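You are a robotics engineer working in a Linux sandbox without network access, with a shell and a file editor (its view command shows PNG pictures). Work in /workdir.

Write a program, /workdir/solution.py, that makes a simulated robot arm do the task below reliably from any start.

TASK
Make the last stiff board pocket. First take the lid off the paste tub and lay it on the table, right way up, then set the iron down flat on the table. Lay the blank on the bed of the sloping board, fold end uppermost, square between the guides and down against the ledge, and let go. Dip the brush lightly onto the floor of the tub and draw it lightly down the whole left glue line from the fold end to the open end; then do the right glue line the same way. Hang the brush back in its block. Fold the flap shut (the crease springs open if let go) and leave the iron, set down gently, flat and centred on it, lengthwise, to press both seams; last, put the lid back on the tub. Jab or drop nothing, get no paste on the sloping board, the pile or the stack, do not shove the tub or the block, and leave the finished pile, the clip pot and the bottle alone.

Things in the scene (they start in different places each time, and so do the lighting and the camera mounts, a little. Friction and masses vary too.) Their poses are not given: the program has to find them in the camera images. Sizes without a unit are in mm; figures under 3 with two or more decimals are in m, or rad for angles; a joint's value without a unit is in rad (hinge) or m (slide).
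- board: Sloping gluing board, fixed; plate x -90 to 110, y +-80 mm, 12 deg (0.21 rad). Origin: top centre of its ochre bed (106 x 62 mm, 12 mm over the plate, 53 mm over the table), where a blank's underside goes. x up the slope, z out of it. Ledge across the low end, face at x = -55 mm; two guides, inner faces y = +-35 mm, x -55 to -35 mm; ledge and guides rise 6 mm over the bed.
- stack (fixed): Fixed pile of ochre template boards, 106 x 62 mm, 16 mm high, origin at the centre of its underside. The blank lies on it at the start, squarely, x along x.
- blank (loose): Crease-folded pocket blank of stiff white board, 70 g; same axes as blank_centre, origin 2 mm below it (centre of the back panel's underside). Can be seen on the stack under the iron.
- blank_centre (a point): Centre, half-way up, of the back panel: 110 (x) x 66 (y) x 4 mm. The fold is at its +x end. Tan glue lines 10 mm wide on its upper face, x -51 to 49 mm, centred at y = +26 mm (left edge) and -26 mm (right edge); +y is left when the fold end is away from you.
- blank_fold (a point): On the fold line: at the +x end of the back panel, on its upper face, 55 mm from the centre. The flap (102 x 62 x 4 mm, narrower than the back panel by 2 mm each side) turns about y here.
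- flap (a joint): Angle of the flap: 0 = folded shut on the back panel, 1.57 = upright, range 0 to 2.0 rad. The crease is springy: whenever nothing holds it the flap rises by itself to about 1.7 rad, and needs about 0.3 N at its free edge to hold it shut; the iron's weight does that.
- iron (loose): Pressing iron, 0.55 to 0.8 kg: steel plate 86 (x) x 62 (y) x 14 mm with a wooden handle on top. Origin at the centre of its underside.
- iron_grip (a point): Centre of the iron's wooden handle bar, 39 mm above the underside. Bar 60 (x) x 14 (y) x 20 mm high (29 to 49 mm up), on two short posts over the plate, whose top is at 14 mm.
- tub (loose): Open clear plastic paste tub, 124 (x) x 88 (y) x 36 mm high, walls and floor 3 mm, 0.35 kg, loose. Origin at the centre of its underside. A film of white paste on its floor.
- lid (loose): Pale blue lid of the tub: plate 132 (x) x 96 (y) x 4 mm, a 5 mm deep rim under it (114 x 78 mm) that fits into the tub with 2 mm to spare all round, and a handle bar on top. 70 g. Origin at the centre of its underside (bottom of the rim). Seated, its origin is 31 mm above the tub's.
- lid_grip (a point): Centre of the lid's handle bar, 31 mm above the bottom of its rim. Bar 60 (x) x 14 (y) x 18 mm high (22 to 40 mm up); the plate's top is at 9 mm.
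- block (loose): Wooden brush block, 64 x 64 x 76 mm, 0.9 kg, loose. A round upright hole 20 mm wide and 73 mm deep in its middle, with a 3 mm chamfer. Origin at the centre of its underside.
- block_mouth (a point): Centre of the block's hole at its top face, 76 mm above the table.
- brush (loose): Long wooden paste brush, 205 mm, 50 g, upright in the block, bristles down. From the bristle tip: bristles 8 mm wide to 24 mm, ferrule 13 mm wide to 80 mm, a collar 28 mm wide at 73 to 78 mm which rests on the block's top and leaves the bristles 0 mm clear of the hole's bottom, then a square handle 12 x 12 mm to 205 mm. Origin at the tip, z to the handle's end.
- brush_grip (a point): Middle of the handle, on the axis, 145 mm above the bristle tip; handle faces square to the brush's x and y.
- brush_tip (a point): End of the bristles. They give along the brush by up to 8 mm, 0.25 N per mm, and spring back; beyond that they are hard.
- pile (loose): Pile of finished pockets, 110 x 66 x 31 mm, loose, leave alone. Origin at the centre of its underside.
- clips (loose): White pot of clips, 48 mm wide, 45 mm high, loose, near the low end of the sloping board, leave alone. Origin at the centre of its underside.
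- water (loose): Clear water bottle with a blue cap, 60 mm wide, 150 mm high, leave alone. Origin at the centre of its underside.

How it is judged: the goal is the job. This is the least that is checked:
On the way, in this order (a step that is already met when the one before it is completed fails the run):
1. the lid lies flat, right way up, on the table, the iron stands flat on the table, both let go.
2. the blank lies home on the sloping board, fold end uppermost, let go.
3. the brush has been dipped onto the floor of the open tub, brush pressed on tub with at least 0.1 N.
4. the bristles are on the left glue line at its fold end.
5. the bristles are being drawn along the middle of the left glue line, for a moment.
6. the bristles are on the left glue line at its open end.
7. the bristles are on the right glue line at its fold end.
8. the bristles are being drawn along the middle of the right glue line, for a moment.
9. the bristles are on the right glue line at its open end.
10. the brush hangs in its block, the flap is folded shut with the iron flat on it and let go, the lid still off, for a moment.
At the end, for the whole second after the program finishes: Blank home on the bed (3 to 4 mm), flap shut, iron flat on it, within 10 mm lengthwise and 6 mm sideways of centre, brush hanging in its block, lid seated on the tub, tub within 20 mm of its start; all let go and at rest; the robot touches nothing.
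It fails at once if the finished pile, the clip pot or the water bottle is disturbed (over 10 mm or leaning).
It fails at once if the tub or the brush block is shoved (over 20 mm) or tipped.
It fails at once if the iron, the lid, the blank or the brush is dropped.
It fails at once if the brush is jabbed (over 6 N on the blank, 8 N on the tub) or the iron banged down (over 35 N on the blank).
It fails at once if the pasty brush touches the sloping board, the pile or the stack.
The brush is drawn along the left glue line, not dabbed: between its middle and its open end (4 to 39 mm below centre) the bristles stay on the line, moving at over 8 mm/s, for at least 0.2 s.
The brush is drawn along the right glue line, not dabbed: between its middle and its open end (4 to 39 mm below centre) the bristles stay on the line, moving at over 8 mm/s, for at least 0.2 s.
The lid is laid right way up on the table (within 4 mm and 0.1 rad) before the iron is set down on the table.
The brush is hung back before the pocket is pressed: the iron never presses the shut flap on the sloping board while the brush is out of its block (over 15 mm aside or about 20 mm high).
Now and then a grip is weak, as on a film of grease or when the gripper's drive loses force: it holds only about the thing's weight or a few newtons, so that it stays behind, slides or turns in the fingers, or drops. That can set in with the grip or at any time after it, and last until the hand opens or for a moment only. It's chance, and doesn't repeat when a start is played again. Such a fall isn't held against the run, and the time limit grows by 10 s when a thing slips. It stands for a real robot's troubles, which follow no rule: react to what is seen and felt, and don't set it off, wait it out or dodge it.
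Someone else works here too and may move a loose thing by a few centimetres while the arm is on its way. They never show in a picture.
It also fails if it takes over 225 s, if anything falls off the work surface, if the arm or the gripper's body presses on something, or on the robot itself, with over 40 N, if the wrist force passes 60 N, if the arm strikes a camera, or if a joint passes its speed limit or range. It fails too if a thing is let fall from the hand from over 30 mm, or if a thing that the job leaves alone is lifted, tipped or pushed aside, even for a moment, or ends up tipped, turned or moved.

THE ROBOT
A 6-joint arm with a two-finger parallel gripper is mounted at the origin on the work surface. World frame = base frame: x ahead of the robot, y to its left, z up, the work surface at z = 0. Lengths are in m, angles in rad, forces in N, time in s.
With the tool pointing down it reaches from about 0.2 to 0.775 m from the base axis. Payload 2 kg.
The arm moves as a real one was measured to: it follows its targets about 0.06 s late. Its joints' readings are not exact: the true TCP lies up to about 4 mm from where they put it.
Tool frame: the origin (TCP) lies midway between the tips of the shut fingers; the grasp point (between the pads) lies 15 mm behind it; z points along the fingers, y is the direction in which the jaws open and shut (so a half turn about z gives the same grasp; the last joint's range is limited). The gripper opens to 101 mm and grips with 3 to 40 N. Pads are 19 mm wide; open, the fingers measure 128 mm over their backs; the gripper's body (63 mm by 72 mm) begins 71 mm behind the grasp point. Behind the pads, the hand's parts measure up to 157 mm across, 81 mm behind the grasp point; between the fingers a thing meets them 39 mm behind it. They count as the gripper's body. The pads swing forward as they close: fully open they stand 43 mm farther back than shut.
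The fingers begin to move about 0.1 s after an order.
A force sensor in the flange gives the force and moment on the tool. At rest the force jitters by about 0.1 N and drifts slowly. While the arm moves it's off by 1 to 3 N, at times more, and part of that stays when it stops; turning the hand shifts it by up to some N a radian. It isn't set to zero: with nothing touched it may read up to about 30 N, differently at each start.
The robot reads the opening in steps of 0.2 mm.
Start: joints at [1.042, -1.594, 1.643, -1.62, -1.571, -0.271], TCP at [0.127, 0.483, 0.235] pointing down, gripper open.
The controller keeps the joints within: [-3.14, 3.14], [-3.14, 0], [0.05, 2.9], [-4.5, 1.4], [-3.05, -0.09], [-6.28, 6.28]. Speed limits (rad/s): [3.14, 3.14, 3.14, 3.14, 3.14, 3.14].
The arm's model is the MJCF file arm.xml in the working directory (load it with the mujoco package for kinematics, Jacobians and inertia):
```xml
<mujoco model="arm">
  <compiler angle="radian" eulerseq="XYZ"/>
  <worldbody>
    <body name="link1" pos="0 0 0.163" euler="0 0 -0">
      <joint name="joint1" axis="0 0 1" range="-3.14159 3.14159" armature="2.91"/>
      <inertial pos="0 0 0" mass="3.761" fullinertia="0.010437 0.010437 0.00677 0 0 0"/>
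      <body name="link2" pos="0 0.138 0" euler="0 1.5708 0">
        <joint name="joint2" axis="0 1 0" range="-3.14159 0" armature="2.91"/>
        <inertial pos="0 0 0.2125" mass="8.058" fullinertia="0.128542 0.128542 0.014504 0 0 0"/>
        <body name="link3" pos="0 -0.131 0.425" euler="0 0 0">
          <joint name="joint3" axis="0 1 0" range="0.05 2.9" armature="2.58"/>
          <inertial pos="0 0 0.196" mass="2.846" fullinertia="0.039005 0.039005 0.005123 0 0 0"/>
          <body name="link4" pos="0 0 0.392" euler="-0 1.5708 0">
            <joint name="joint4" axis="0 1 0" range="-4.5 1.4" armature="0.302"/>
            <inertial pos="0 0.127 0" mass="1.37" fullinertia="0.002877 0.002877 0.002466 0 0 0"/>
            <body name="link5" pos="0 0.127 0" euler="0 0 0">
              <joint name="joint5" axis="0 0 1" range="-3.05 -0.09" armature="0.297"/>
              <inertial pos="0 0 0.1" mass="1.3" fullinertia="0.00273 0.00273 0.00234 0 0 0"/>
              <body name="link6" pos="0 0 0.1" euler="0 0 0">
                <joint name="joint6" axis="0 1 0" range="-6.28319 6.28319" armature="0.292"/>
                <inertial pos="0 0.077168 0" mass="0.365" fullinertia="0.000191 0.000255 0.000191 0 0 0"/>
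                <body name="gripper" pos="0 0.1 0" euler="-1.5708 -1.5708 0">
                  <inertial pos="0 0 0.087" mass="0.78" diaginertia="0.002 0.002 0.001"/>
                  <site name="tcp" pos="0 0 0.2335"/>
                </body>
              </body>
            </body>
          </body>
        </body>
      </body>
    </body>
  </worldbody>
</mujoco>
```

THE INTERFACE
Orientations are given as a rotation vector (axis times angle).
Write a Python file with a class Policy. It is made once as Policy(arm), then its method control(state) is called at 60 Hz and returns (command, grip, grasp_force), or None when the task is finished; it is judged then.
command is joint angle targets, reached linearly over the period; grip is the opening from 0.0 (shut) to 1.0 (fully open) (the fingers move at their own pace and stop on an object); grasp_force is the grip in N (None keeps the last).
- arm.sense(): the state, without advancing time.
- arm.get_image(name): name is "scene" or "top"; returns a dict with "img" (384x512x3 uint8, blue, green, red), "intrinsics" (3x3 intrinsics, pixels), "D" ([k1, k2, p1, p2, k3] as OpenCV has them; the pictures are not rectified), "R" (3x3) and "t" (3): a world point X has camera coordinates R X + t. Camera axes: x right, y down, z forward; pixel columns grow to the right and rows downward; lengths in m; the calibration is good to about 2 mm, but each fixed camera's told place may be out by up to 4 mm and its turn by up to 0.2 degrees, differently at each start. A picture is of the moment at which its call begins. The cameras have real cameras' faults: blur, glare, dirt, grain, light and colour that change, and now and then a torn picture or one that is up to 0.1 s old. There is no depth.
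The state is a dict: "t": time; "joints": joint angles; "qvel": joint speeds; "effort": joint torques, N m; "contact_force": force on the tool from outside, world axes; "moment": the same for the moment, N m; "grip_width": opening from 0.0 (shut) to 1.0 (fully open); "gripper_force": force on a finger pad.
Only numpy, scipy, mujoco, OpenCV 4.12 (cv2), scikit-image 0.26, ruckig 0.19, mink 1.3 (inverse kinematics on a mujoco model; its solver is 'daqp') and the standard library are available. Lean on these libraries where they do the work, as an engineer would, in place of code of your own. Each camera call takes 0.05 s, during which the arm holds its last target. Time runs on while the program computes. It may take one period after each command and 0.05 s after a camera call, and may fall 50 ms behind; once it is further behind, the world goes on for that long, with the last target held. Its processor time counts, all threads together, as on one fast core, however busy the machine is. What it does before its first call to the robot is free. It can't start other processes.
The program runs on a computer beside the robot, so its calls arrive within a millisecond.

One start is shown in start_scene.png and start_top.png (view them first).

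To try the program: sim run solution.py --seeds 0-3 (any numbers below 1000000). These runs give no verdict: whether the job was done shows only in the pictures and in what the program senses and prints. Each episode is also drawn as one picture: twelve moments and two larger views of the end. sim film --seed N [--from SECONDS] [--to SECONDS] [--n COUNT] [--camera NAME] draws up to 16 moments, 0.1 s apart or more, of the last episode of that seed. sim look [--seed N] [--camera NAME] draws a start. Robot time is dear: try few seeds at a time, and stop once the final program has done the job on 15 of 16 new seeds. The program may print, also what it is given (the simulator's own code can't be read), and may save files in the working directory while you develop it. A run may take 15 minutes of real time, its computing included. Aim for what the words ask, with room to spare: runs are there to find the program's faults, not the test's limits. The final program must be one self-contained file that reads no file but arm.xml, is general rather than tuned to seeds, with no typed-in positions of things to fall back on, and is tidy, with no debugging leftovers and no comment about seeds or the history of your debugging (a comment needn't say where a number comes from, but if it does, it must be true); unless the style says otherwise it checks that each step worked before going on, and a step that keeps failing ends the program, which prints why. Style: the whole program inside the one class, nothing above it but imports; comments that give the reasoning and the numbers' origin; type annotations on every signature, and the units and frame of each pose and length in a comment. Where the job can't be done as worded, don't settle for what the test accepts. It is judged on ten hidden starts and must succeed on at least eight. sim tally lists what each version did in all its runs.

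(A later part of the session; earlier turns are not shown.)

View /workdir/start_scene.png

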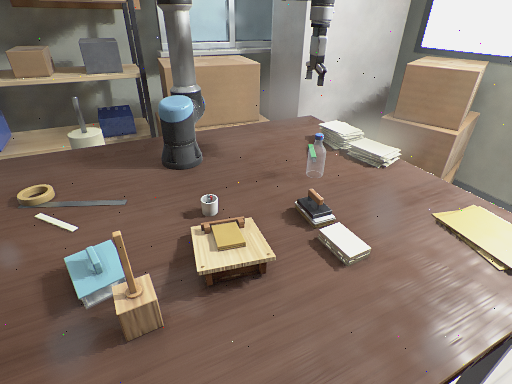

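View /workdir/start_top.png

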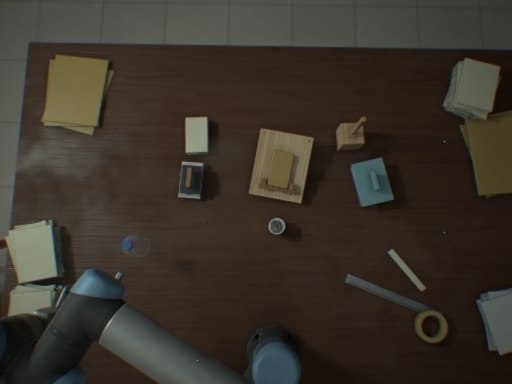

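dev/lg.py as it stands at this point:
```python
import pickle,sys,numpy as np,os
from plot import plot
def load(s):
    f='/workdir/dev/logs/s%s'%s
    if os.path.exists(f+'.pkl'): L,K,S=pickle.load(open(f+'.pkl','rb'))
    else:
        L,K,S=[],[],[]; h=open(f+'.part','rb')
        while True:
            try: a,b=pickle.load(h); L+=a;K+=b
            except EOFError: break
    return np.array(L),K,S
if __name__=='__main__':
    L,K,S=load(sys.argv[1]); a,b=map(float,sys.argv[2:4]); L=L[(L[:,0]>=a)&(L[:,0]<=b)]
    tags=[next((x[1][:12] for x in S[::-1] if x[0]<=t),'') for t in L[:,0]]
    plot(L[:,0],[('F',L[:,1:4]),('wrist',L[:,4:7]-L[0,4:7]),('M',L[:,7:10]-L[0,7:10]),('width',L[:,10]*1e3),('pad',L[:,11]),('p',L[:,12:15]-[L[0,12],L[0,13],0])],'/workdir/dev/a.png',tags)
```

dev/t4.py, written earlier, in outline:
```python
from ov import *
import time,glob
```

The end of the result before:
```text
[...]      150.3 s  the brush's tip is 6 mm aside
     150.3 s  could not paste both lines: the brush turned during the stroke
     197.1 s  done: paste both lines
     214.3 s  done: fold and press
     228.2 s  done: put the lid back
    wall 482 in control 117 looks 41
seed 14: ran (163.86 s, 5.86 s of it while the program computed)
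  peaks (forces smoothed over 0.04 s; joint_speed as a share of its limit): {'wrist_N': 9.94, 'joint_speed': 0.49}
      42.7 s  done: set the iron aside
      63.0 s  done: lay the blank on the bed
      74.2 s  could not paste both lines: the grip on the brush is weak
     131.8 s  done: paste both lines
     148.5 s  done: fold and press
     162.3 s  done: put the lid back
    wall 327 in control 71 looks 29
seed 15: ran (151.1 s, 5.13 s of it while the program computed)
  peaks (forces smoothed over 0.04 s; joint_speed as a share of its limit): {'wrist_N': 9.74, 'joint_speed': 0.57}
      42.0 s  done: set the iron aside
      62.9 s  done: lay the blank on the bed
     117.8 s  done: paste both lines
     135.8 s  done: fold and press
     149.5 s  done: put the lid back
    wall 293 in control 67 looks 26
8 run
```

```bash
cd /workdir/dev; sd(){ awk -v s="seed $1:" 'index($0,s)==1{f=1;print;next} /^seed/{f=0} f' $2; }; sd 13 r2.txt; sd 9 r2.txt | sed -n 14,42p; sd 12 r2.txt | tail -24; sd 14 r2.txt | sed -n 26,36p; grep -h "ledge\|verify iron.*flap 1.[67]\|lower lid [0-9]\|inspect" r2.txt | sort -k4,5 -s; python3 ov.py 13 150.3:brush 141:brush 9 2>/dev/null; python3 ov.py 13 150.3:brush 150.3:brush:x 141:brush 132:brush; cp b.png c.png; python3 ov.py 9 61.8:board:x 68:board:x 86:board:x 44:stack:x;  python3 lg.py 13 80 152
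```

View /workdir/dev/c.png

View /workdir/dev/b.png

View /workdir/dev/a.png

```text
seed 13: ran (229.92 s, 9.36 s of it while the program computed)
  peaks (forces smoothed over 0.04 s; joint_speed as a share of its limit): {'wrist_N': 9.44, 'joint_speed': 0.53}
  printed:
    LOG 1799220968707
      13.7 s  done: find the things
      16.0 s      . search1 lid [0.7 0.9 0. ] [ 0.   0.  -0.5] 0.76
      18.4 s      . shift lid [ 0.  -0.6  0. ] [ 0.  0. -0.]
      23.6 s  could not lay the lid aside: the grip on the lid is weak
      26.3 s      . search2 lid [0.1 0.9 0. ] [0.  0.  0.5] 0.78
      26.3 s      . search2 lid [0.1 0.9 0. ] [0.  0.  0.5] 0.78
      32.1 s      . search1 lid [1.  0.7 0. ] [ 0.   0.  -0.4] 0.77
      34.4 s      . shift lid [ 0.  -0.8  0. ] [0. 0. 0.]
      42.3 s      . lower lid -0.3 load 0.68 weak False
      43.4 s      . verify lid [ 2.5 -1.   0. ] [ 0.   0.  -0.6] 0.83 flap 1.80
      43.4 s  done: lay the lid aside
      46.5 s      . search1 iron [1.2 0.9 0. ] [ 0.   0.  -2.6] 0.65
      48.8 s      . shift iron [ 0.  -1.3  0. ] [ 0.  0. -0.]
      57.7 s      . lower iron 0.1 load 6.64 weak False
      58.8 s      . verify iron [0.1 0.6 0. ] [0.  0.  0.1] 0.71 flap 1.80
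      58.8 s  done: set the iron aside
      60.5 s      . search2 panel [ 0.2 -0.6  0. ] [0.  0.  0.6] 0.73
      60.5 s      . locate_blank blank [0.6 0.3 0. ] [ 0.   0.  -1.6] 0.77 flap 1.86
      63.1 s      . search1 blank [-1.8  0.1 -0. ] [ 0.  0. -1.] 0.79
      65.5 s      . shift blank [ 0.  -0.8  0. ] [0. 0. 0.]
      73.8 s      . lower blank 0.4 load 0.66 weak False
      75.5 s      . ledge [ 2.7 -0.   0.4] [-0. -0. -0.]
      78.2 s      . search2 panel [-0.1  0.1 -0. ] [-0.  -0.  -0.3] 0.65
      78.2 s      . locate_blank blank [-1.3 -0.1  0. ] [0.  0.  0.6] 0.70 flap 1.74
      78.2 s  done: lay the blank on the bed
      81.3 s      . search1 block [-0.2  0.3  0. ] [ 0.   0.  -0.5] 0.76
      84.1 s      . shift brush [0.  0.6 0. ] [0. 0. 0.]
      90.9 s      . search1 tub [ 0.5 -0.1  0. ] [0. 0. 0.] 0.75
      94.1 s      . lower brush 0.5 load 0.47 weak True
      94.1 s  could not paste both lines: the grip on the brush has weakened
      98.9 s      . search1 block [-0.2  0.4  0. ] [ 0.   0.  -0.5] 0.77
      99.4 s      . inspect_brush brush [-4.1  0.   0.1] [-0.   2.1 -0. ] 0.64 flap 1.74
     105.6 s      . lower brush 0.5 load 0.47 weak True
     106.8 s      . brush_hangs brush [-2.3 -1.5  0. ] [ 0.  0. -0.] 0.64 flap 1.74
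     107.5 s      . search1 block [0.  0.2 0. ] [ 0.   0.  -0.9] 0.77
     110.2 s      . shift brush [ 0.  -0.1  0. ] [0. 0. 0.]
     117.1 s      . search1 tub [0.1 0.1 0. ] [0.  0.  0.2] 0.74
     120.8 s      . lower brush -4.0 load 0.41 weak False
     123.4 s      . inspect_brush brush [-1.9 -0.   0. ] [-0.   0.2  0. ] 0.65 flap 1.74
     128.0 s      . lower brush -2.9 load 0.41 weak False
     132.3 s      . inspect_brush brush [-2.4 -0.   0. ] [0. 0. 0.] 0.68 flap 1.74
     135.0 s      . search1 tub [0.2 0.1 0. ] [0. 0. 0.] 0.74
     138.6 s      . lower brush -2.1 load 0.41 weak False
     141.3 s      . inspect_brush brush [-2.3 -0.   0. ] [-0.   0.1  0. ] 0.68 flap 1.74
     146.0 s      . lower brush -3.4 load 0.41 weak False
     150.3 s      . inspect_brush brush [-5.5 -0.   0.2] [0.  2.4 0. ] 0.58 flap 1.74
     150.3 s  the brush's tip is 6 mm aside
     150.3 s  could not paste both lines: the brush turned during the stroke
     153.2 s      . search1 block [-0.2  0.3  0. ] [ 0.   0.  -0.4] 0.77
     153.6 s      . inspect_brush brush [2.7 0.  0. ] [-0.  -1.5 -0. ] 0.65 flap 1.74
     159.7 s      . lower brush 1.1 load 0.41 weak False
     160.9 s      . brush_hangs brush [0.9 2.  0. ] [ 0.  0. -0.] 0.62 flap 1.74
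     161.7 s      . search1 block [-0.1  0.1  0. ] [ 0.   0.  -0.7] 0.77
     164.5 s      . shift brush [ 0.  -0.1  0. ] [0. 0. 0.]
     171.4 s      . search1 tub [ 0.2 -0.   0. ] [0.  0.  0.2] 0.75
     175.1 s      . lower brush -3.9 load 0.39 weak False
     177.9 s      . inspect_brush brush [ 0.2 -0.   0. ] [ 0. -0.  0.] 0.68 flap 1.74
     182.5 s      . lower brush -2.7 load 0.39 weak False
     186.8 s      . inspect_brush brush [-3.1 -0.   0.2] [ 0.   2.4 -0. ] 0.61 flap 1.74
     189.3 s      . search1 block [-0.1  0.1  0. ] [ 0.   0.  -0.6] 0.78
     189.7 s      . inspect_brush brush [0. 0. 0.] [0.  0.9 0. ] 0.63 flap 1.74
     195.8 s      . lower brush 0.7 load 0.39 weak False
     197.1 s      . brush_hangs brush [ 0.5 -2.2  0. ] [ 0.  0. -0.] 0.63 flap 1.74
     197.1 s  done: paste both lines
     199.8 s      . search1 iron [-0.1  0.3  0. ] [ 0.  0. -1.] 0.70
     202.2 s      . shift iron [0.  0.4 0. ] [ 0.  0. -0.]
     213.2 s      . lower iron 0.5 load 6.66 weak False
     214.3 s      . verify iron [-1.1  0.5 -0. ] [-0.  -0.  -0.6] 0.66 flap 1.74
     214.3 s  done: fold and press
     216.8 s      . search1 lid [ 2.5 -1.   0. ] [ 0.   0.  -0.7] 0.83
     219.2 s      . shift lid [0.  0.2 0. ] [0. 0. 0.]
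     223.5 s      . search1 tub [-0.6 -1.3  0. ] [0.  0.  0.1] 0.72
     227.0 s      . lower lid 0.7 load 0.58 weak False
     228.2 s      . verify lid [-0.1  1.4  0. ] [ 0.   0.  -0.1] 0.76 flap 1.74
     228.2 s  done: put the lid back
    wall 482 in control 117 looks 41
      41.6 s      . verify iron [0.3 0.2 0. ] [ 0.   0.  -0.5] 0.71 flap 1.80
      41.6 s  done: set the iron aside
      43.3 s      . search2 panel [-0.4  1.6  0. ] [ 0.  0. -0.] 0.80
      43.3 s      . locate_blank blank [-0.6 -0.2  0. ] [ 0.   0.  -0.4] 0.75 flap 1.86
      45.8 s      . search1 blank [-0.6  0.3  0. ] [0.  0.  0.3] 0.83
      48.4 s      . shift blank [-0.   0.2  0. ] [0. 0. 0.]
      56.9 s      . lower blank 0.3 load 0.67 weak False
      59.3 s      . ledge [-2.7 -0.   0.3] [-0.  -0.1  0. ]
      61.8 s      . search2 panel [-0.5 -0.4 -0. ] [-0.  -0.  -0.1] 0.51
      61.8 s      . locate_blank blank [-5.4  1.3  0. ] [0. 0. 2.] 0.53 flap 1.74
      61.8 s  could not lay the blank on the bed: the blank is not home on the bed
      64.2 s      . search2 blank [ 1.7 -1.7  0. ] [0.  0.  0.8] 0.52
      64.2 s      . search2 blank [-6.  1. -0.] [-0.  -0.   1.8] 0.52
      71.2 s      . search1 blank [ 0.4 -0.1 -0. ] [ 0. -0.  0.] 0.73
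      73.6 s      . shift blank [ 0.  -1.9 -0. ] [ 0. -0.  0.]
      80.0 s      . lower blank 3.4 load 0.57 weak False
      83.6 s      . ledge [-6.5  0.   1.3] [-0.  -0.1  0. ]
      86.1 s      . search2 panel [-1.  -0.2 -0. ] [-0.  -0.  -0.8] 0.51
      86.1 s      . locate_blank blank [-0.1  0.5  0. ] [-0.   0.   1.3] 0.56 flap 1.68
      86.1 s  done: lay the blank on the bed
      88.7 s      . search1 block [0.1 0.2 0. ] [ 0.   0.  -0.2] 0.77
      91.6 s      . shift brush [0.  1.4 0. ] [ 0.  0. -0.]
      96.9 s      . search1 tub [0.3 0.9 0. ] [ 0.   0.  -0.2] 0.71
     100.6 s      . lower brush -3.4 load 0.40 weak False
     103.3 s      . inspect_brush brush [-7.5  0.   0.2] [0. 3. 0.] 0.60 flap 1.68
     107.9 s      . lower brush -2.9 load 0.40 weak False
     112.3 s      . inspect_brush brush [-2.9  0.   0.2] [0.  2.5 0. ] 0.59 flap 1.68
     115.1 s      . search1 tub [0.4 0.9 0. ] [ 0.   0.  -0.2] 0.71
     118.7 s      . lower brush -3.1 load 0.40 weak False
     102.6 s      . lower brush -3.1 load 0.46 weak False
     106.9 s      . inspect_brush brush [-1.1  0.   0. ] [-0.   0.8  0. ] 0.73 flap 1.68
     109.5 s      . search1 block [0. 0. 0.] [ 0.  0. -0.] 0.78
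     109.9 s      . inspect_brush brush [ 0.6 -0.   0. ] [-0.   0.1 -0. ] 0.75 flap 1.68
     116.0 s      . lower brush 0.7 load 0.46 weak False
     117.3 s      . brush_hangs brush [0.7 2.4 0. ] [ 0.  0. -0.] 0.68 flap 1.68
     117.3 s  done: paste both lines
     120.0 s      . search1 iron [0.2 0.2 0. ] [0. 0. 0.] 0.66
     122.5 s      . shift iron [0.  0.4 0. ] [ 0.  0. -0.]
     126.0 s  could not fold and press: the grip on the iron is weak
     128.4 s      . search2 iron [0.9 0.3 0. ] [ 0.   0.  -0.4] 0.62
     128.4 s      . search2 iron [-10.4   8.5  -0. ] [-0.   0.   2.1] 0.39
     133.3 s      . search1 iron [-0.6 -0.3  0. ] [0.  0.  0.3] 0.66
     135.7 s      . shift iron [-0.  -0.3  0. ] [0. 0. 0.]
     146.7 s      . lower iron 0.5 load 7.08 weak False
     147.8 s      . verify iron [-6.1  0.5 -0. ] [ 0.   0.  -1.2] 0.67 flap 1.68
     147.8 s  done: fold and press
     150.2 s      . search1 lid [ 2.3 -0.9  0. ] [0.  0.  0.6] 0.78
     152.6 s      . shift lid [0.  0.2 0. ] [0. 0. 0.]
     156.9 s      . search1 tub [-1.4 -3.6  0. ] [0.  0.  0.6] 0.67
     160.5 s      . lower lid 0.8 load 0.57 weak False
     161.6 s      . verify lid [-0.3  0.4  0. ] [0.  0.  0.7] 0.70 flap 1.68
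     161.6 s  done: put the lid back
    wall 342 in control 84 looks 29
      68.8 s      . shift brush [ 0.  -1.4  0. ] [0. 0. 0.]
      74.2 s  could not paste both lines: the grip on the brush is weak
      76.5 s      . search2 block [ 0.1 -0.1  0. ] [0.  0.  0.1] 0.72
      76.5 s      . brush_hangs brush [-2.1 -0.4  0. ] [ 0.  0. -0.] 0.59 flap 1.68
      78.7 s      . search1 block [-0.3  0.3  0. ] [ 0.   0.  -0.3] 0.72
      81.4 s      . shift brush [ 0.  -0.9  0. ] [ 0.  0. -0.]
      88.2 s      . search1 tub [-0.3 -0.4  0. ] [0.  0.  0.5] 0.70
      91.9 s      . lower brush -3.5 load 0.43 weak False
      94.6 s      . inspect_brush brush [0.3 0.  0. ] [-0.  -0.3  0. ] 0.65 flap 1.68
      99.2 s      . lower brush -3.4 load 0.43 weak False
     103.6 s      . inspect_brush brush [0.1 0.  0. ] [-0.  -0.3 -0. ] 0.70 flap 1.68
      80.2 s      . inspect_brush brush [0.9 0.  0. ] [ 0.   0.2 -0. ] 0.63 flap 1.77
      89.2 s      . inspect_brush brush [ 0.3 -0.   0. ] [-0.   0.2 -0. ] 0.65 flap 1.77
      98.3 s      . inspect_brush brush [ 0.3 -0.   0. ] [ 0.   0.4 -0. ] 0.67 flap 1.77
     107.3 s      . inspect_brush brush [0.2 0.  0. ] [-0.   0.3  0. ] 0.68 flap 1.77
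     110.2 s      . inspect_brush brush [0.2 0.  0. ] [ 0.   0.5 -0. ] 0.64 flap 1.77
     103.3 s      . inspect_brush brush [-7.5  0.   0.2] [0. 3. 0.] 0.60 flap 1.68
     112.3 s      . inspect_brush brush [-2.9  0.   0.2] [0.  2.5 0. ] 0.59 flap 1.68
     121.3 s      . inspect_brush brush [-2.7  0.   0. ] [0.  0.3 0. ] 0.65 flap 1.68
     130.2 s      . inspect_brush brush [-1.9 -0.   0. ] [-0.  -0.2 -0. ] 0.73 flap 1.68
     133.0 s      . inspect_brush brush [-0.7  0.   0. ] [ 0.  -0.2 -0. ] 0.64 flap 1.68
      80.7 s      . inspect_brush brush [-1.9  0.   0. ] [-0.   0.8 -0. ] 0.69 flap 1.68
      89.6 s      . inspect_brush brush [-1.3  0.   0. ] [0.  0.5 0. ] 0.67 flap 1.68
      98.8 s      . inspect_brush brush [-0.3 -0.   0. ] [ 0.   0.1 -0. ] 0.67 flap 1.68
     107.7 s      . inspect_brush brush [-0.2 -0.   0. ] [-0. -0. -0.] 0.66 flap 1.68
     110.4 s      . inspect_brush brush [0.4 0.  0. ] [-0.  -0.1  0. ] 0.63 flap 1.68
      81.2 s      . inspect_brush brush [-0.7  0.   0. ] [-0.   0.4  0. ] 0.63 flap 1.68
      90.1 s      . inspect_brush brush [0.1 0.  0. ] [ 0.  -0.1  0. ] 0.66 flap 1.68
      99.4 s      . inspect_brush brush [-0.7 -0.   0. ] [-0.   0.9  0. ] 0.67 flap 1.68
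     108.3 s      . inspect_brush brush [1.2 0.  0. ] [-0.  -0.7 -0. ] 0.66 flap 1.68
     111.3 s      . inspect_brush brush [-1.5  0.   0. ] [-0.   1.3  0. ] 0.62 flap 1.68
      80.2 s      . inspect_brush brush [-2.5 -0.   0.1] [-0.   1.5 -0. ] 0.71 flap 1.68
      89.2 s      . inspect_brush brush [-4.6  0.   0.2] [0.  2.7 0. ] 0.69 flap 1.68
      98.0 s      . inspect_brush brush [-1.5 -0.   0. ] [-0.  1. -0.] 0.72 flap 1.68
     106.9 s      . inspect_brush brush [-1.1  0.   0. ] [-0.   0.8  0. ] 0.73 flap 1.68
     109.9 s      . inspect_brush brush [ 0.6 -0.   0. ] [-0.   0.1 -0. ] 0.75 flap 1.68
      99.4 s      . inspect_brush brush [-4.1  0.   0.1] [-0.   2.1 -0. ] 0.64 flap 1.74
     123.4 s      . inspect_brush brush [-1.9 -0.   0. ] [-0.   0.2  0. ] 0.65 flap 1.74
     132.3 s      . inspect_brush brush [-2.4 -0.   0. ] [0. 0. 0.] 0.68 flap 1.74
     141.3 s      . inspect_brush brush [-2.3 -0.   0. ] [-0.   0.1  0. ] 0.68 flap 1.74
     150.3 s      . inspect_brush brush [-5.5 -0.   0.2] [0.  2.4 0. ] 0.58 flap 1.74
     153.6 s      . inspect_brush brush [2.7 0.  0. ] [-0.  -1.5 -0. ] 0.65 flap 1.74
     177.9 s      . inspect_brush brush [ 0.2 -0.   0. ] [ 0. -0.  0.] 0.68 flap 1.74
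     186.8 s      . inspect_brush brush [-3.1 -0.   0.2] [ 0.   2.4 -0. ] 0.61 flap 1.74
     189.7 s      . inspect_brush brush [0. 0. 0.] [0.  0.9 0. ] 0.63 flap 1.74
      94.6 s      . inspect_brush brush [0.3 0.  0. ] [-0.  -0.3  0. ] 0.65 flap 1.68
     103.6 s      . inspect_brush brush [0.1 0.  0. ] [-0.  -0.3 -0. ] 0.70 flap 1.68
     112.5 s      . inspect_brush brush [-2.2 -0.   0. ] [-0.   1.3  0. ] 0.66 flap 1.68
     121.4 s      . inspect_brush brush [-0.6 -0.   0. ] [ 0.  -0.2 -0. ] 0.73 flap 1.68
     124.4 s      . inspect_brush brush [-1.2 -0.   0. ] [-0.  -0.6  0. ] 0.62 flap 1.68
      80.3 s      . inspect_brush brush [-2.3  0.   0. ] [-0.   0.6  0. ] 0.68 flap 1.68
      89.2 s      . inspect_brush brush [-2.2 -0.   0. ] [-0.  1.  0.] 0.68 flap 1.68
      98.5 s      . inspect_brush brush [-1.9  0.   0. ] [0.  0.9 0. ] 0.69 flap 1.68
     107.4 s      . inspect_brush brush [-1.9  0.   0. ] [0.  0.7 0. ] 0.73 flap 1.68
     110.4 s      . inspect_brush brush [-0.8  0.   0. ] [-0.   0.3 -0. ] 0.73 flap 1.68
      75.5 s      . ledge [ 2.7 -0.   0.4] [-0. -0. -0.]
      58.9 s      . ledge [-0.4 -0.   0.5] [-0. -0. -0.]
      60.5 s      . ledge [-2.6  0.   0.3] [ 0. -0. -0.]
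      59.3 s      . ledge [-2.7 -0.   0.3] [-0.  -0.1  0. ]
      60.8 s      . ledge [-3.5 -0.   0.4] [-0. -0. -0.]
      60.5 s      . ledge [-5.2  0.   0.4] [-0.  -0.1  0. ]
      60.3 s      . ledge [-5.3 -0.   0.4] [-0. -0. -0.]
      83.6 s      . ledge [-6.5  0.   1.3] [-0.  -0.1  0. ]
      59.7 s      . ledge [1.3 0.  0.5] [ 0. -0. -0.]
     148.4 s      . lower lid 0.8 load 0.50 weak False
     170.4 s      . lower lid 0.7 load 0.67 weak False
     147.6 s      . lower lid 0.7 load 0.70 weak False
     148.9 s      . lower lid 0.8 load 0.66 weak False
     160.5 s      . lower lid 0.8 load 0.57 weak False
     227.0 s      . lower lid 0.7 load 0.58 weak False
     161.1 s      . lower lid 0.7 load 0.70 weak False
     148.3 s      . lower lid 0.6 load 0.64 weak False
     135.6 s      . verify iron [0.2 0.9 0. ] [-0.   0.  -1.1] 0.71 flap 1.77
     157.8 s      . verify iron [1.4 0.4 0. ] [ 0.  -0.  -0.8] 0.70 flap 1.68
     134.9 s      . verify iron [-0.9 -0.6 -0. ] [ 0.  -0.   0.4] 0.74 flap 1.68
     136.4 s      . verify iron [0.2 1.  0. ] [ 0.  -0.   0.2] 0.75 flap 1.68
     147.8 s      . verify iron [-6.1  0.5 -0. ] [ 0.   0.  -1.2] 0.67 flap 1.68
     214.3 s      . verify iron [-1.1  0.5 -0. ] [-0.  -0.  -0.6] 0.66 flap 1.74
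     148.5 s      . verify iron [ 1.2  1.2 -0. ] [-0.   0.  -2.3] 0.66 flap 1.68
     135.8 s      . verify iron [ 3.1  0.5 -0. ] [-0. -0. -0.] 0.69 flap 1.68
```

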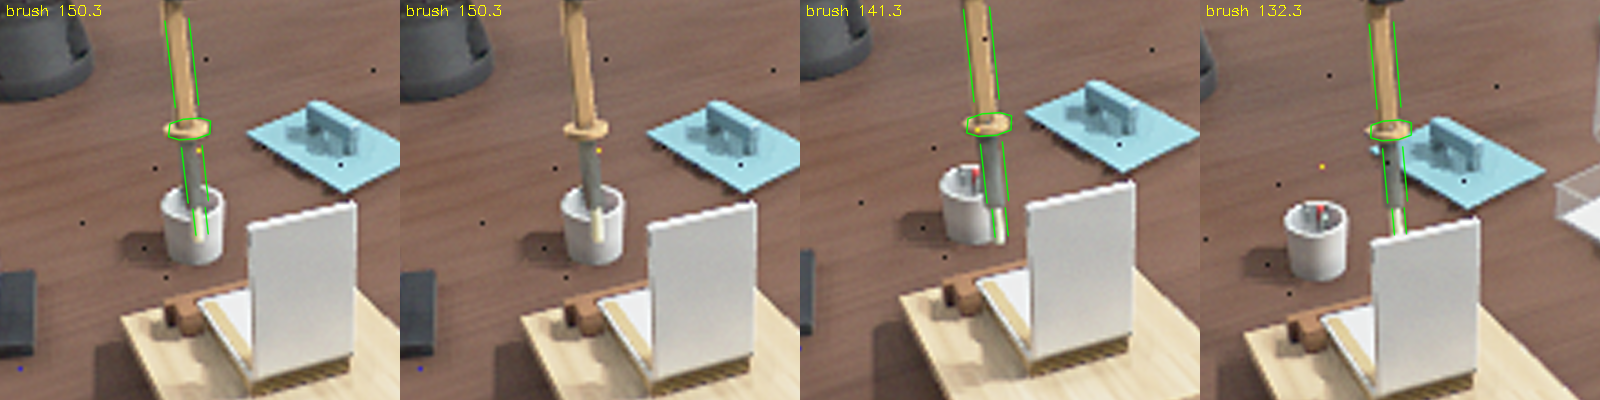

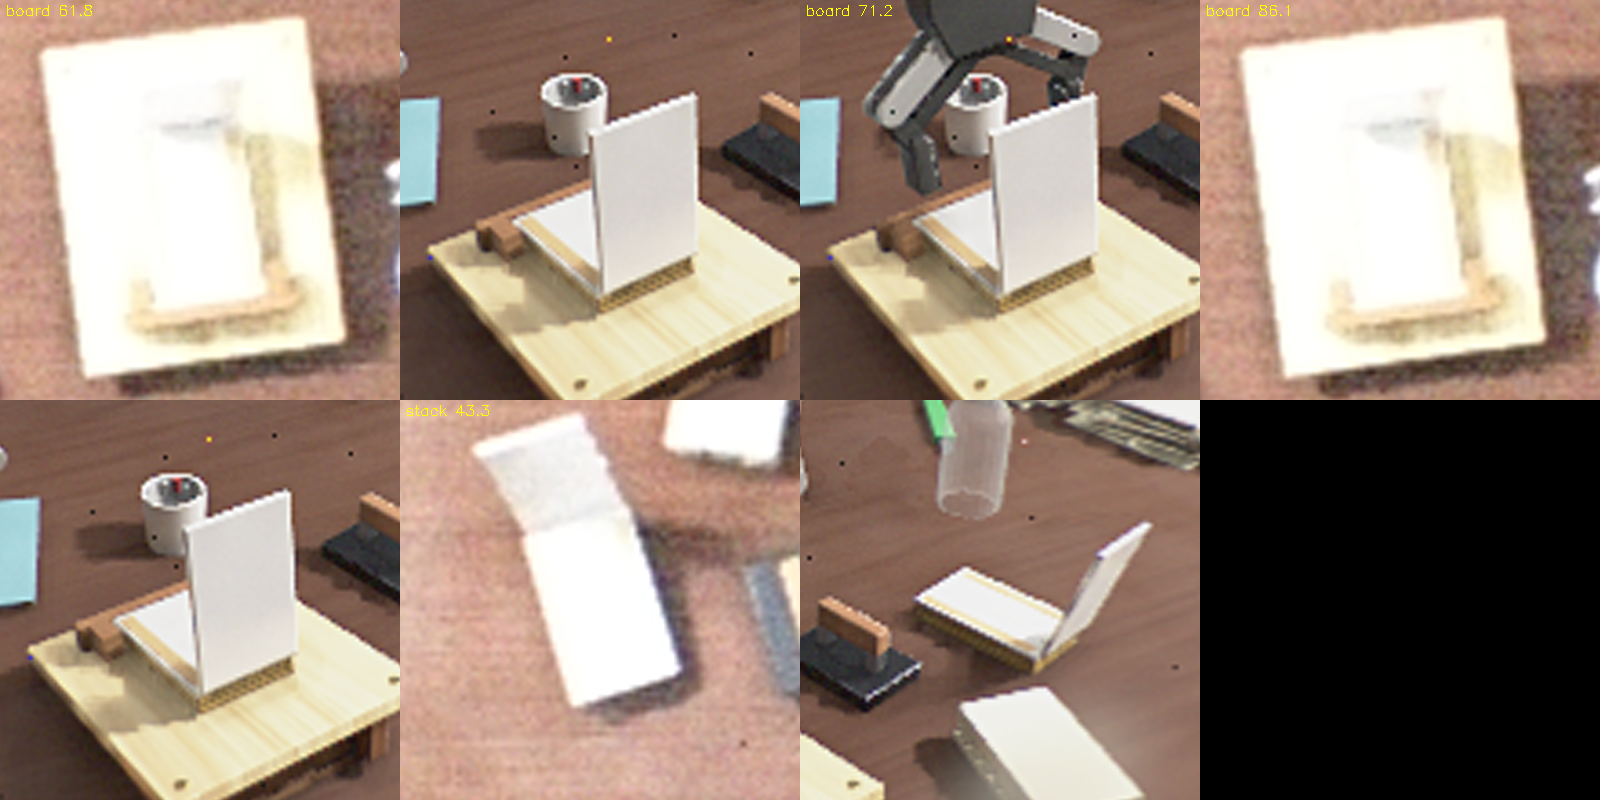

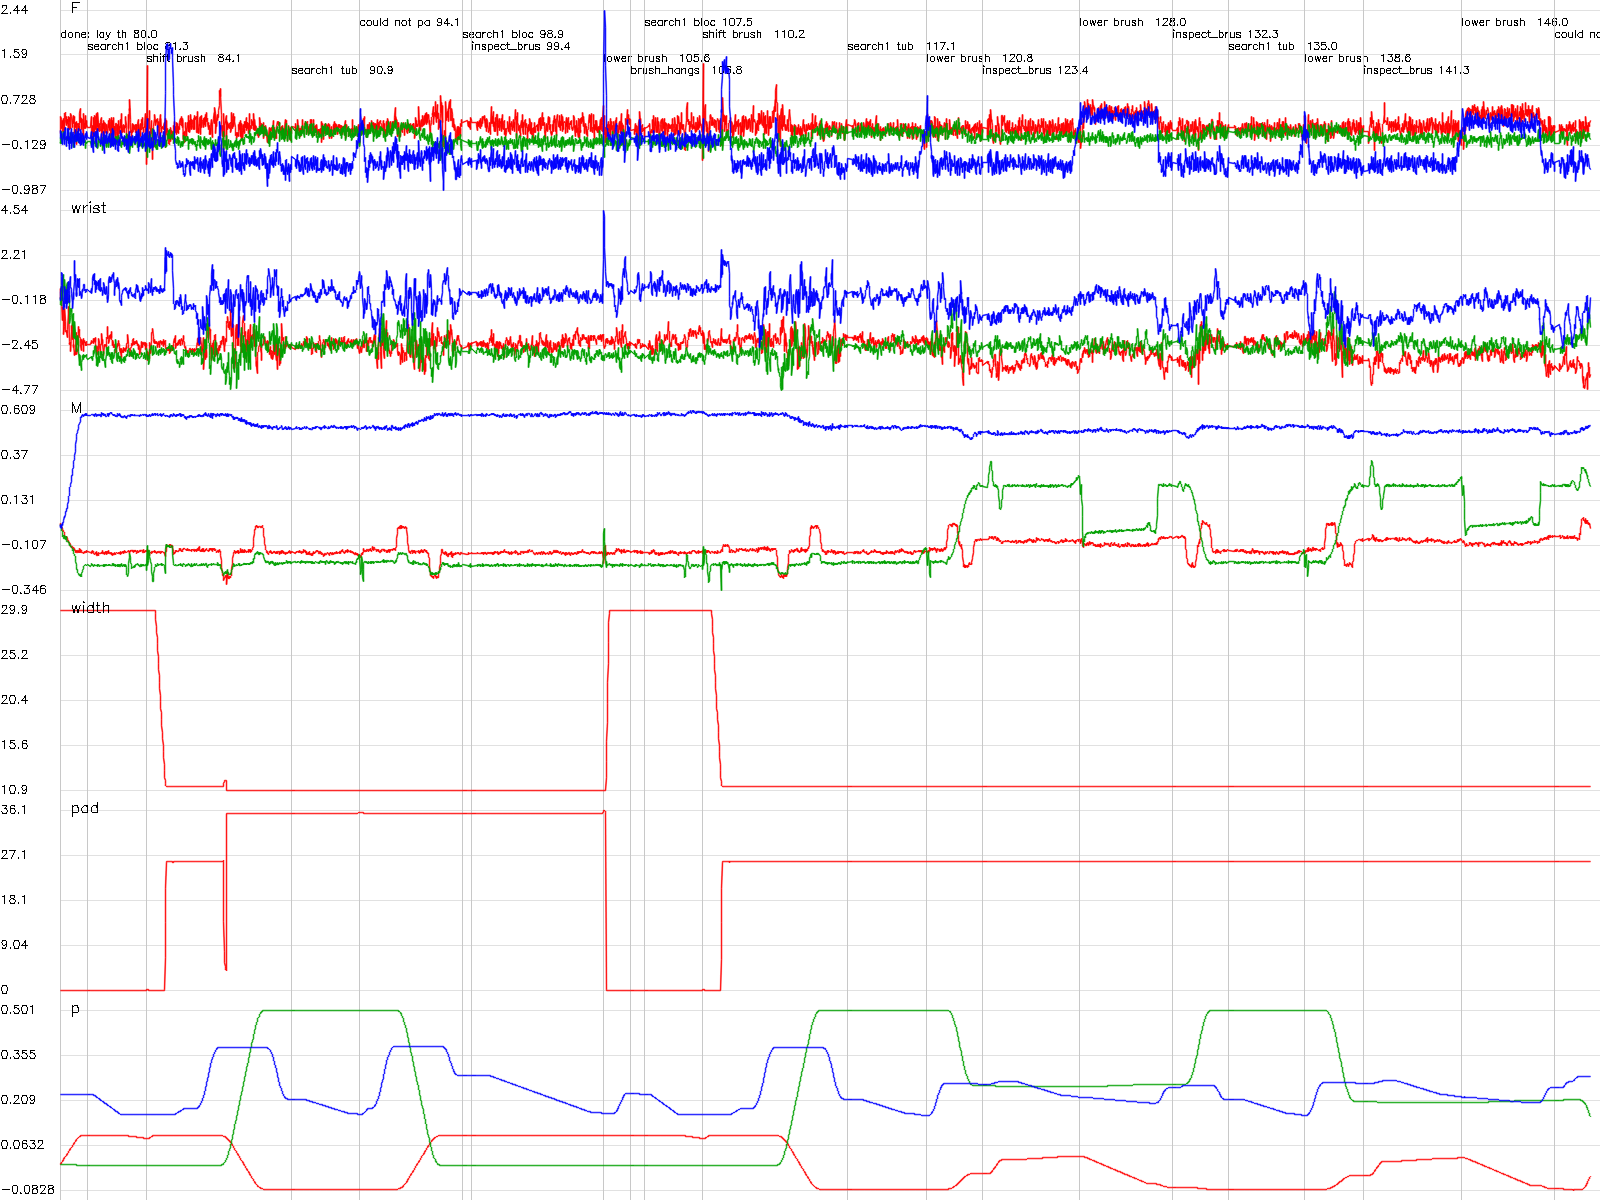

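```bash
cd /workdir/dev; cat > t9.py <<'E'
from t4 import *
from scipy.ndimage import label
for s in sys.argv[1:]:
    L,K,S=load(s); lab,n=label(L[:,11]>2.5); out=[]
    for i in range(1,n+1):
        j=np.where(lab==i)[0]
        if len(j)<100: continue
        a=j[60:-45]; w=L[j[20],10]*1e3; t=L[j[0],0]
        txt=f'{t:.0f}s w{w:.0f} {L[j[15],11]:.0f}/{L[a,11].min():.1f}-{L[a,11].max():.1f}'
        F=L[j[0]+70:j[0]+82,1:4].mean(0)-L[j[0]-14:j[0]-4,1:4].mean(0)
        if F[2]<-4:
            M=L[j[0]+70:j[0]+82,7:10].mean(0)-L[j[0]-14:j[0]-4,7:10].mean(0)
            k=[k for k in K if k['t']<t][-1]; R=k['actual'][:3,:3]; m=R.T@M
            txt+=f' com({m[1]/-F[2]*1e3:.1f},{m[0]/F[2]*1e3:.1f})'
        out.append(txt)
    print(s,' | '.join(out),[x[1][12:18] for x in S if x[1].startswith('verify iron')])
E
python3 t9.py 4 6 7 8 9 10 11 12 13 14 15
```

```text
4 18s w13 26/25.9-25.9 | 32s w13 34/34.9-35.1 com(-9.2,4.9) | 49s w65 25/28.4-28.9 | 68s w11 26/25.7-25.9 | 123s w13 34/34.9-35.0 com(-3.0,3.4) | 140s w13 25/25.9-25.9 ['[-1.5 ', '[-4.1 ']
6 19s w13 26/25.8-25.9 | 33s w13 34/35.0-35.1 com(-4.4,-1.3) | 50s w65 25/28.4-28.8 | 68s w11 26/25.7-25.9 | 123s w13 34/34.7-41.4 com(-0.2,1.1) | 140s w13 25/25.9-25.9 ['[ 1.2 ', '[3.8 0']
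7 18s w13 26/25.8-25.9 | 33s w13 34/35.0-35.1 com(-5.0,9.8) | 49s w65 25/28.4-28.9 | 69s w11 26/25.7-25.9 | 124s w13 34/35.1-35.2 com(-3.0,3.1) | 141s w13 25/25.9-25.9 ['[-1.4 ', '[-1.9 ']
8 20s w13 26/25.8-25.9 | 34s w13 34/34.9-35.0 com(-9.3,-1.8) | 51s w65 25/28.4-28.8 | 69s w11 26/25.7-25.9 | 124s w13 34/35.0-35.1 com(-2.0,0.8) | 141s w13 25/25.9-25.9 ['[-0.3 ', '[0.2 0']
9 18s w13 26/25.8-25.9 | 33s w13 34/34.8-34.9 com(-5.3,0.7) | 49s w65 25/28.4-28.9 | 74s w65 15/16.7-32.7 | 93s w11 26/25.7-25.9 | 147s w13 34/35.0-35.1 com(-0.9,1.8) | 163s w13 25/25.9-25.9 ['[0.3 0', '[1.4 0']
10 19s w13 26/25.9-25.9 | 34s w13 34/35.0-35.0 com(-6.0,5.9) | 51s w65 25/28.4-28.8 | 69s w11 26/25.7-25.9 | 124s w13 34/35.0-35.1 com(-0.8,3.0) | 141s w13 25/25.9-25.9 ['[-0.2 ', '[-0.9 ']
11 20s w13 26/25.8-25.8 | 34s w13 34/35.0-35.1 com(-5.6,-4.1) | 51s w65 25/28.4-28.8 | 70s w11 26/22.8-23.1 | 125s w13 34/35.1-35.2 com(-1.0,-0.1) | 142s w13 25/25.9-25.9 ['[ 0.2 ', '[0.2 1']
12 18s w13 26/17.4-25.9 | 33s w13 34/34.8-34.9 com(-5.2,2.4) | 49s w65 25/28.4-28.9 | 68s w11 26/25.7-25.9 | 123s w13 35/28.2-28.2 | 137s w13 34/35.0-35.1 com(-4.8,1.1) | 154s w13 25/25.9-25.9 ['[0.3 0', '[-6.1 ']
13 19s w14 7/4.1-5.1 | 35s w13 26/25.8-25.9 | 50s w13 34/34.5-34.6 com(-10.5,3.3) | 66s w65 25/28.4-28.8 | 85s w11 26/3.9-35.6 | 111s w11 26/25.7-25.9 | 165s w11 26/25.7-25.9 | 203s w13 34/35.0-35.1 com(-5.1,1.5) | 220s w13 25/25.8-25.9 ['[0.1 0', '[-1.1 ']
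14 19s w13 26/25.9-25.9 | 34s w13 34/34.9-35.0 com(-5.6,-0.8) | 50s w65 25/28.4-28.8 | 82s w11 26/23.8-24.1 | 137s w13 34/34.9-35.0 com(0.2,1.2) | 154s w13 25/25.9-25.9 ['[1.2 1', '[ 1.2 ']
15 19s w13 26/25.8-25.9 | 33s w13 34/34.9-35.0 com(-2.1,-2.4) | 50s w65 25/28.4-28.9 | 69s w11 26/25.7-25.9 | 124s w13 34/35.0-35.1 com(0.9,-0.9) | 141s w13 25/25.9-25.9 ['[ 3.4 ', '[ 3.1 ']
```

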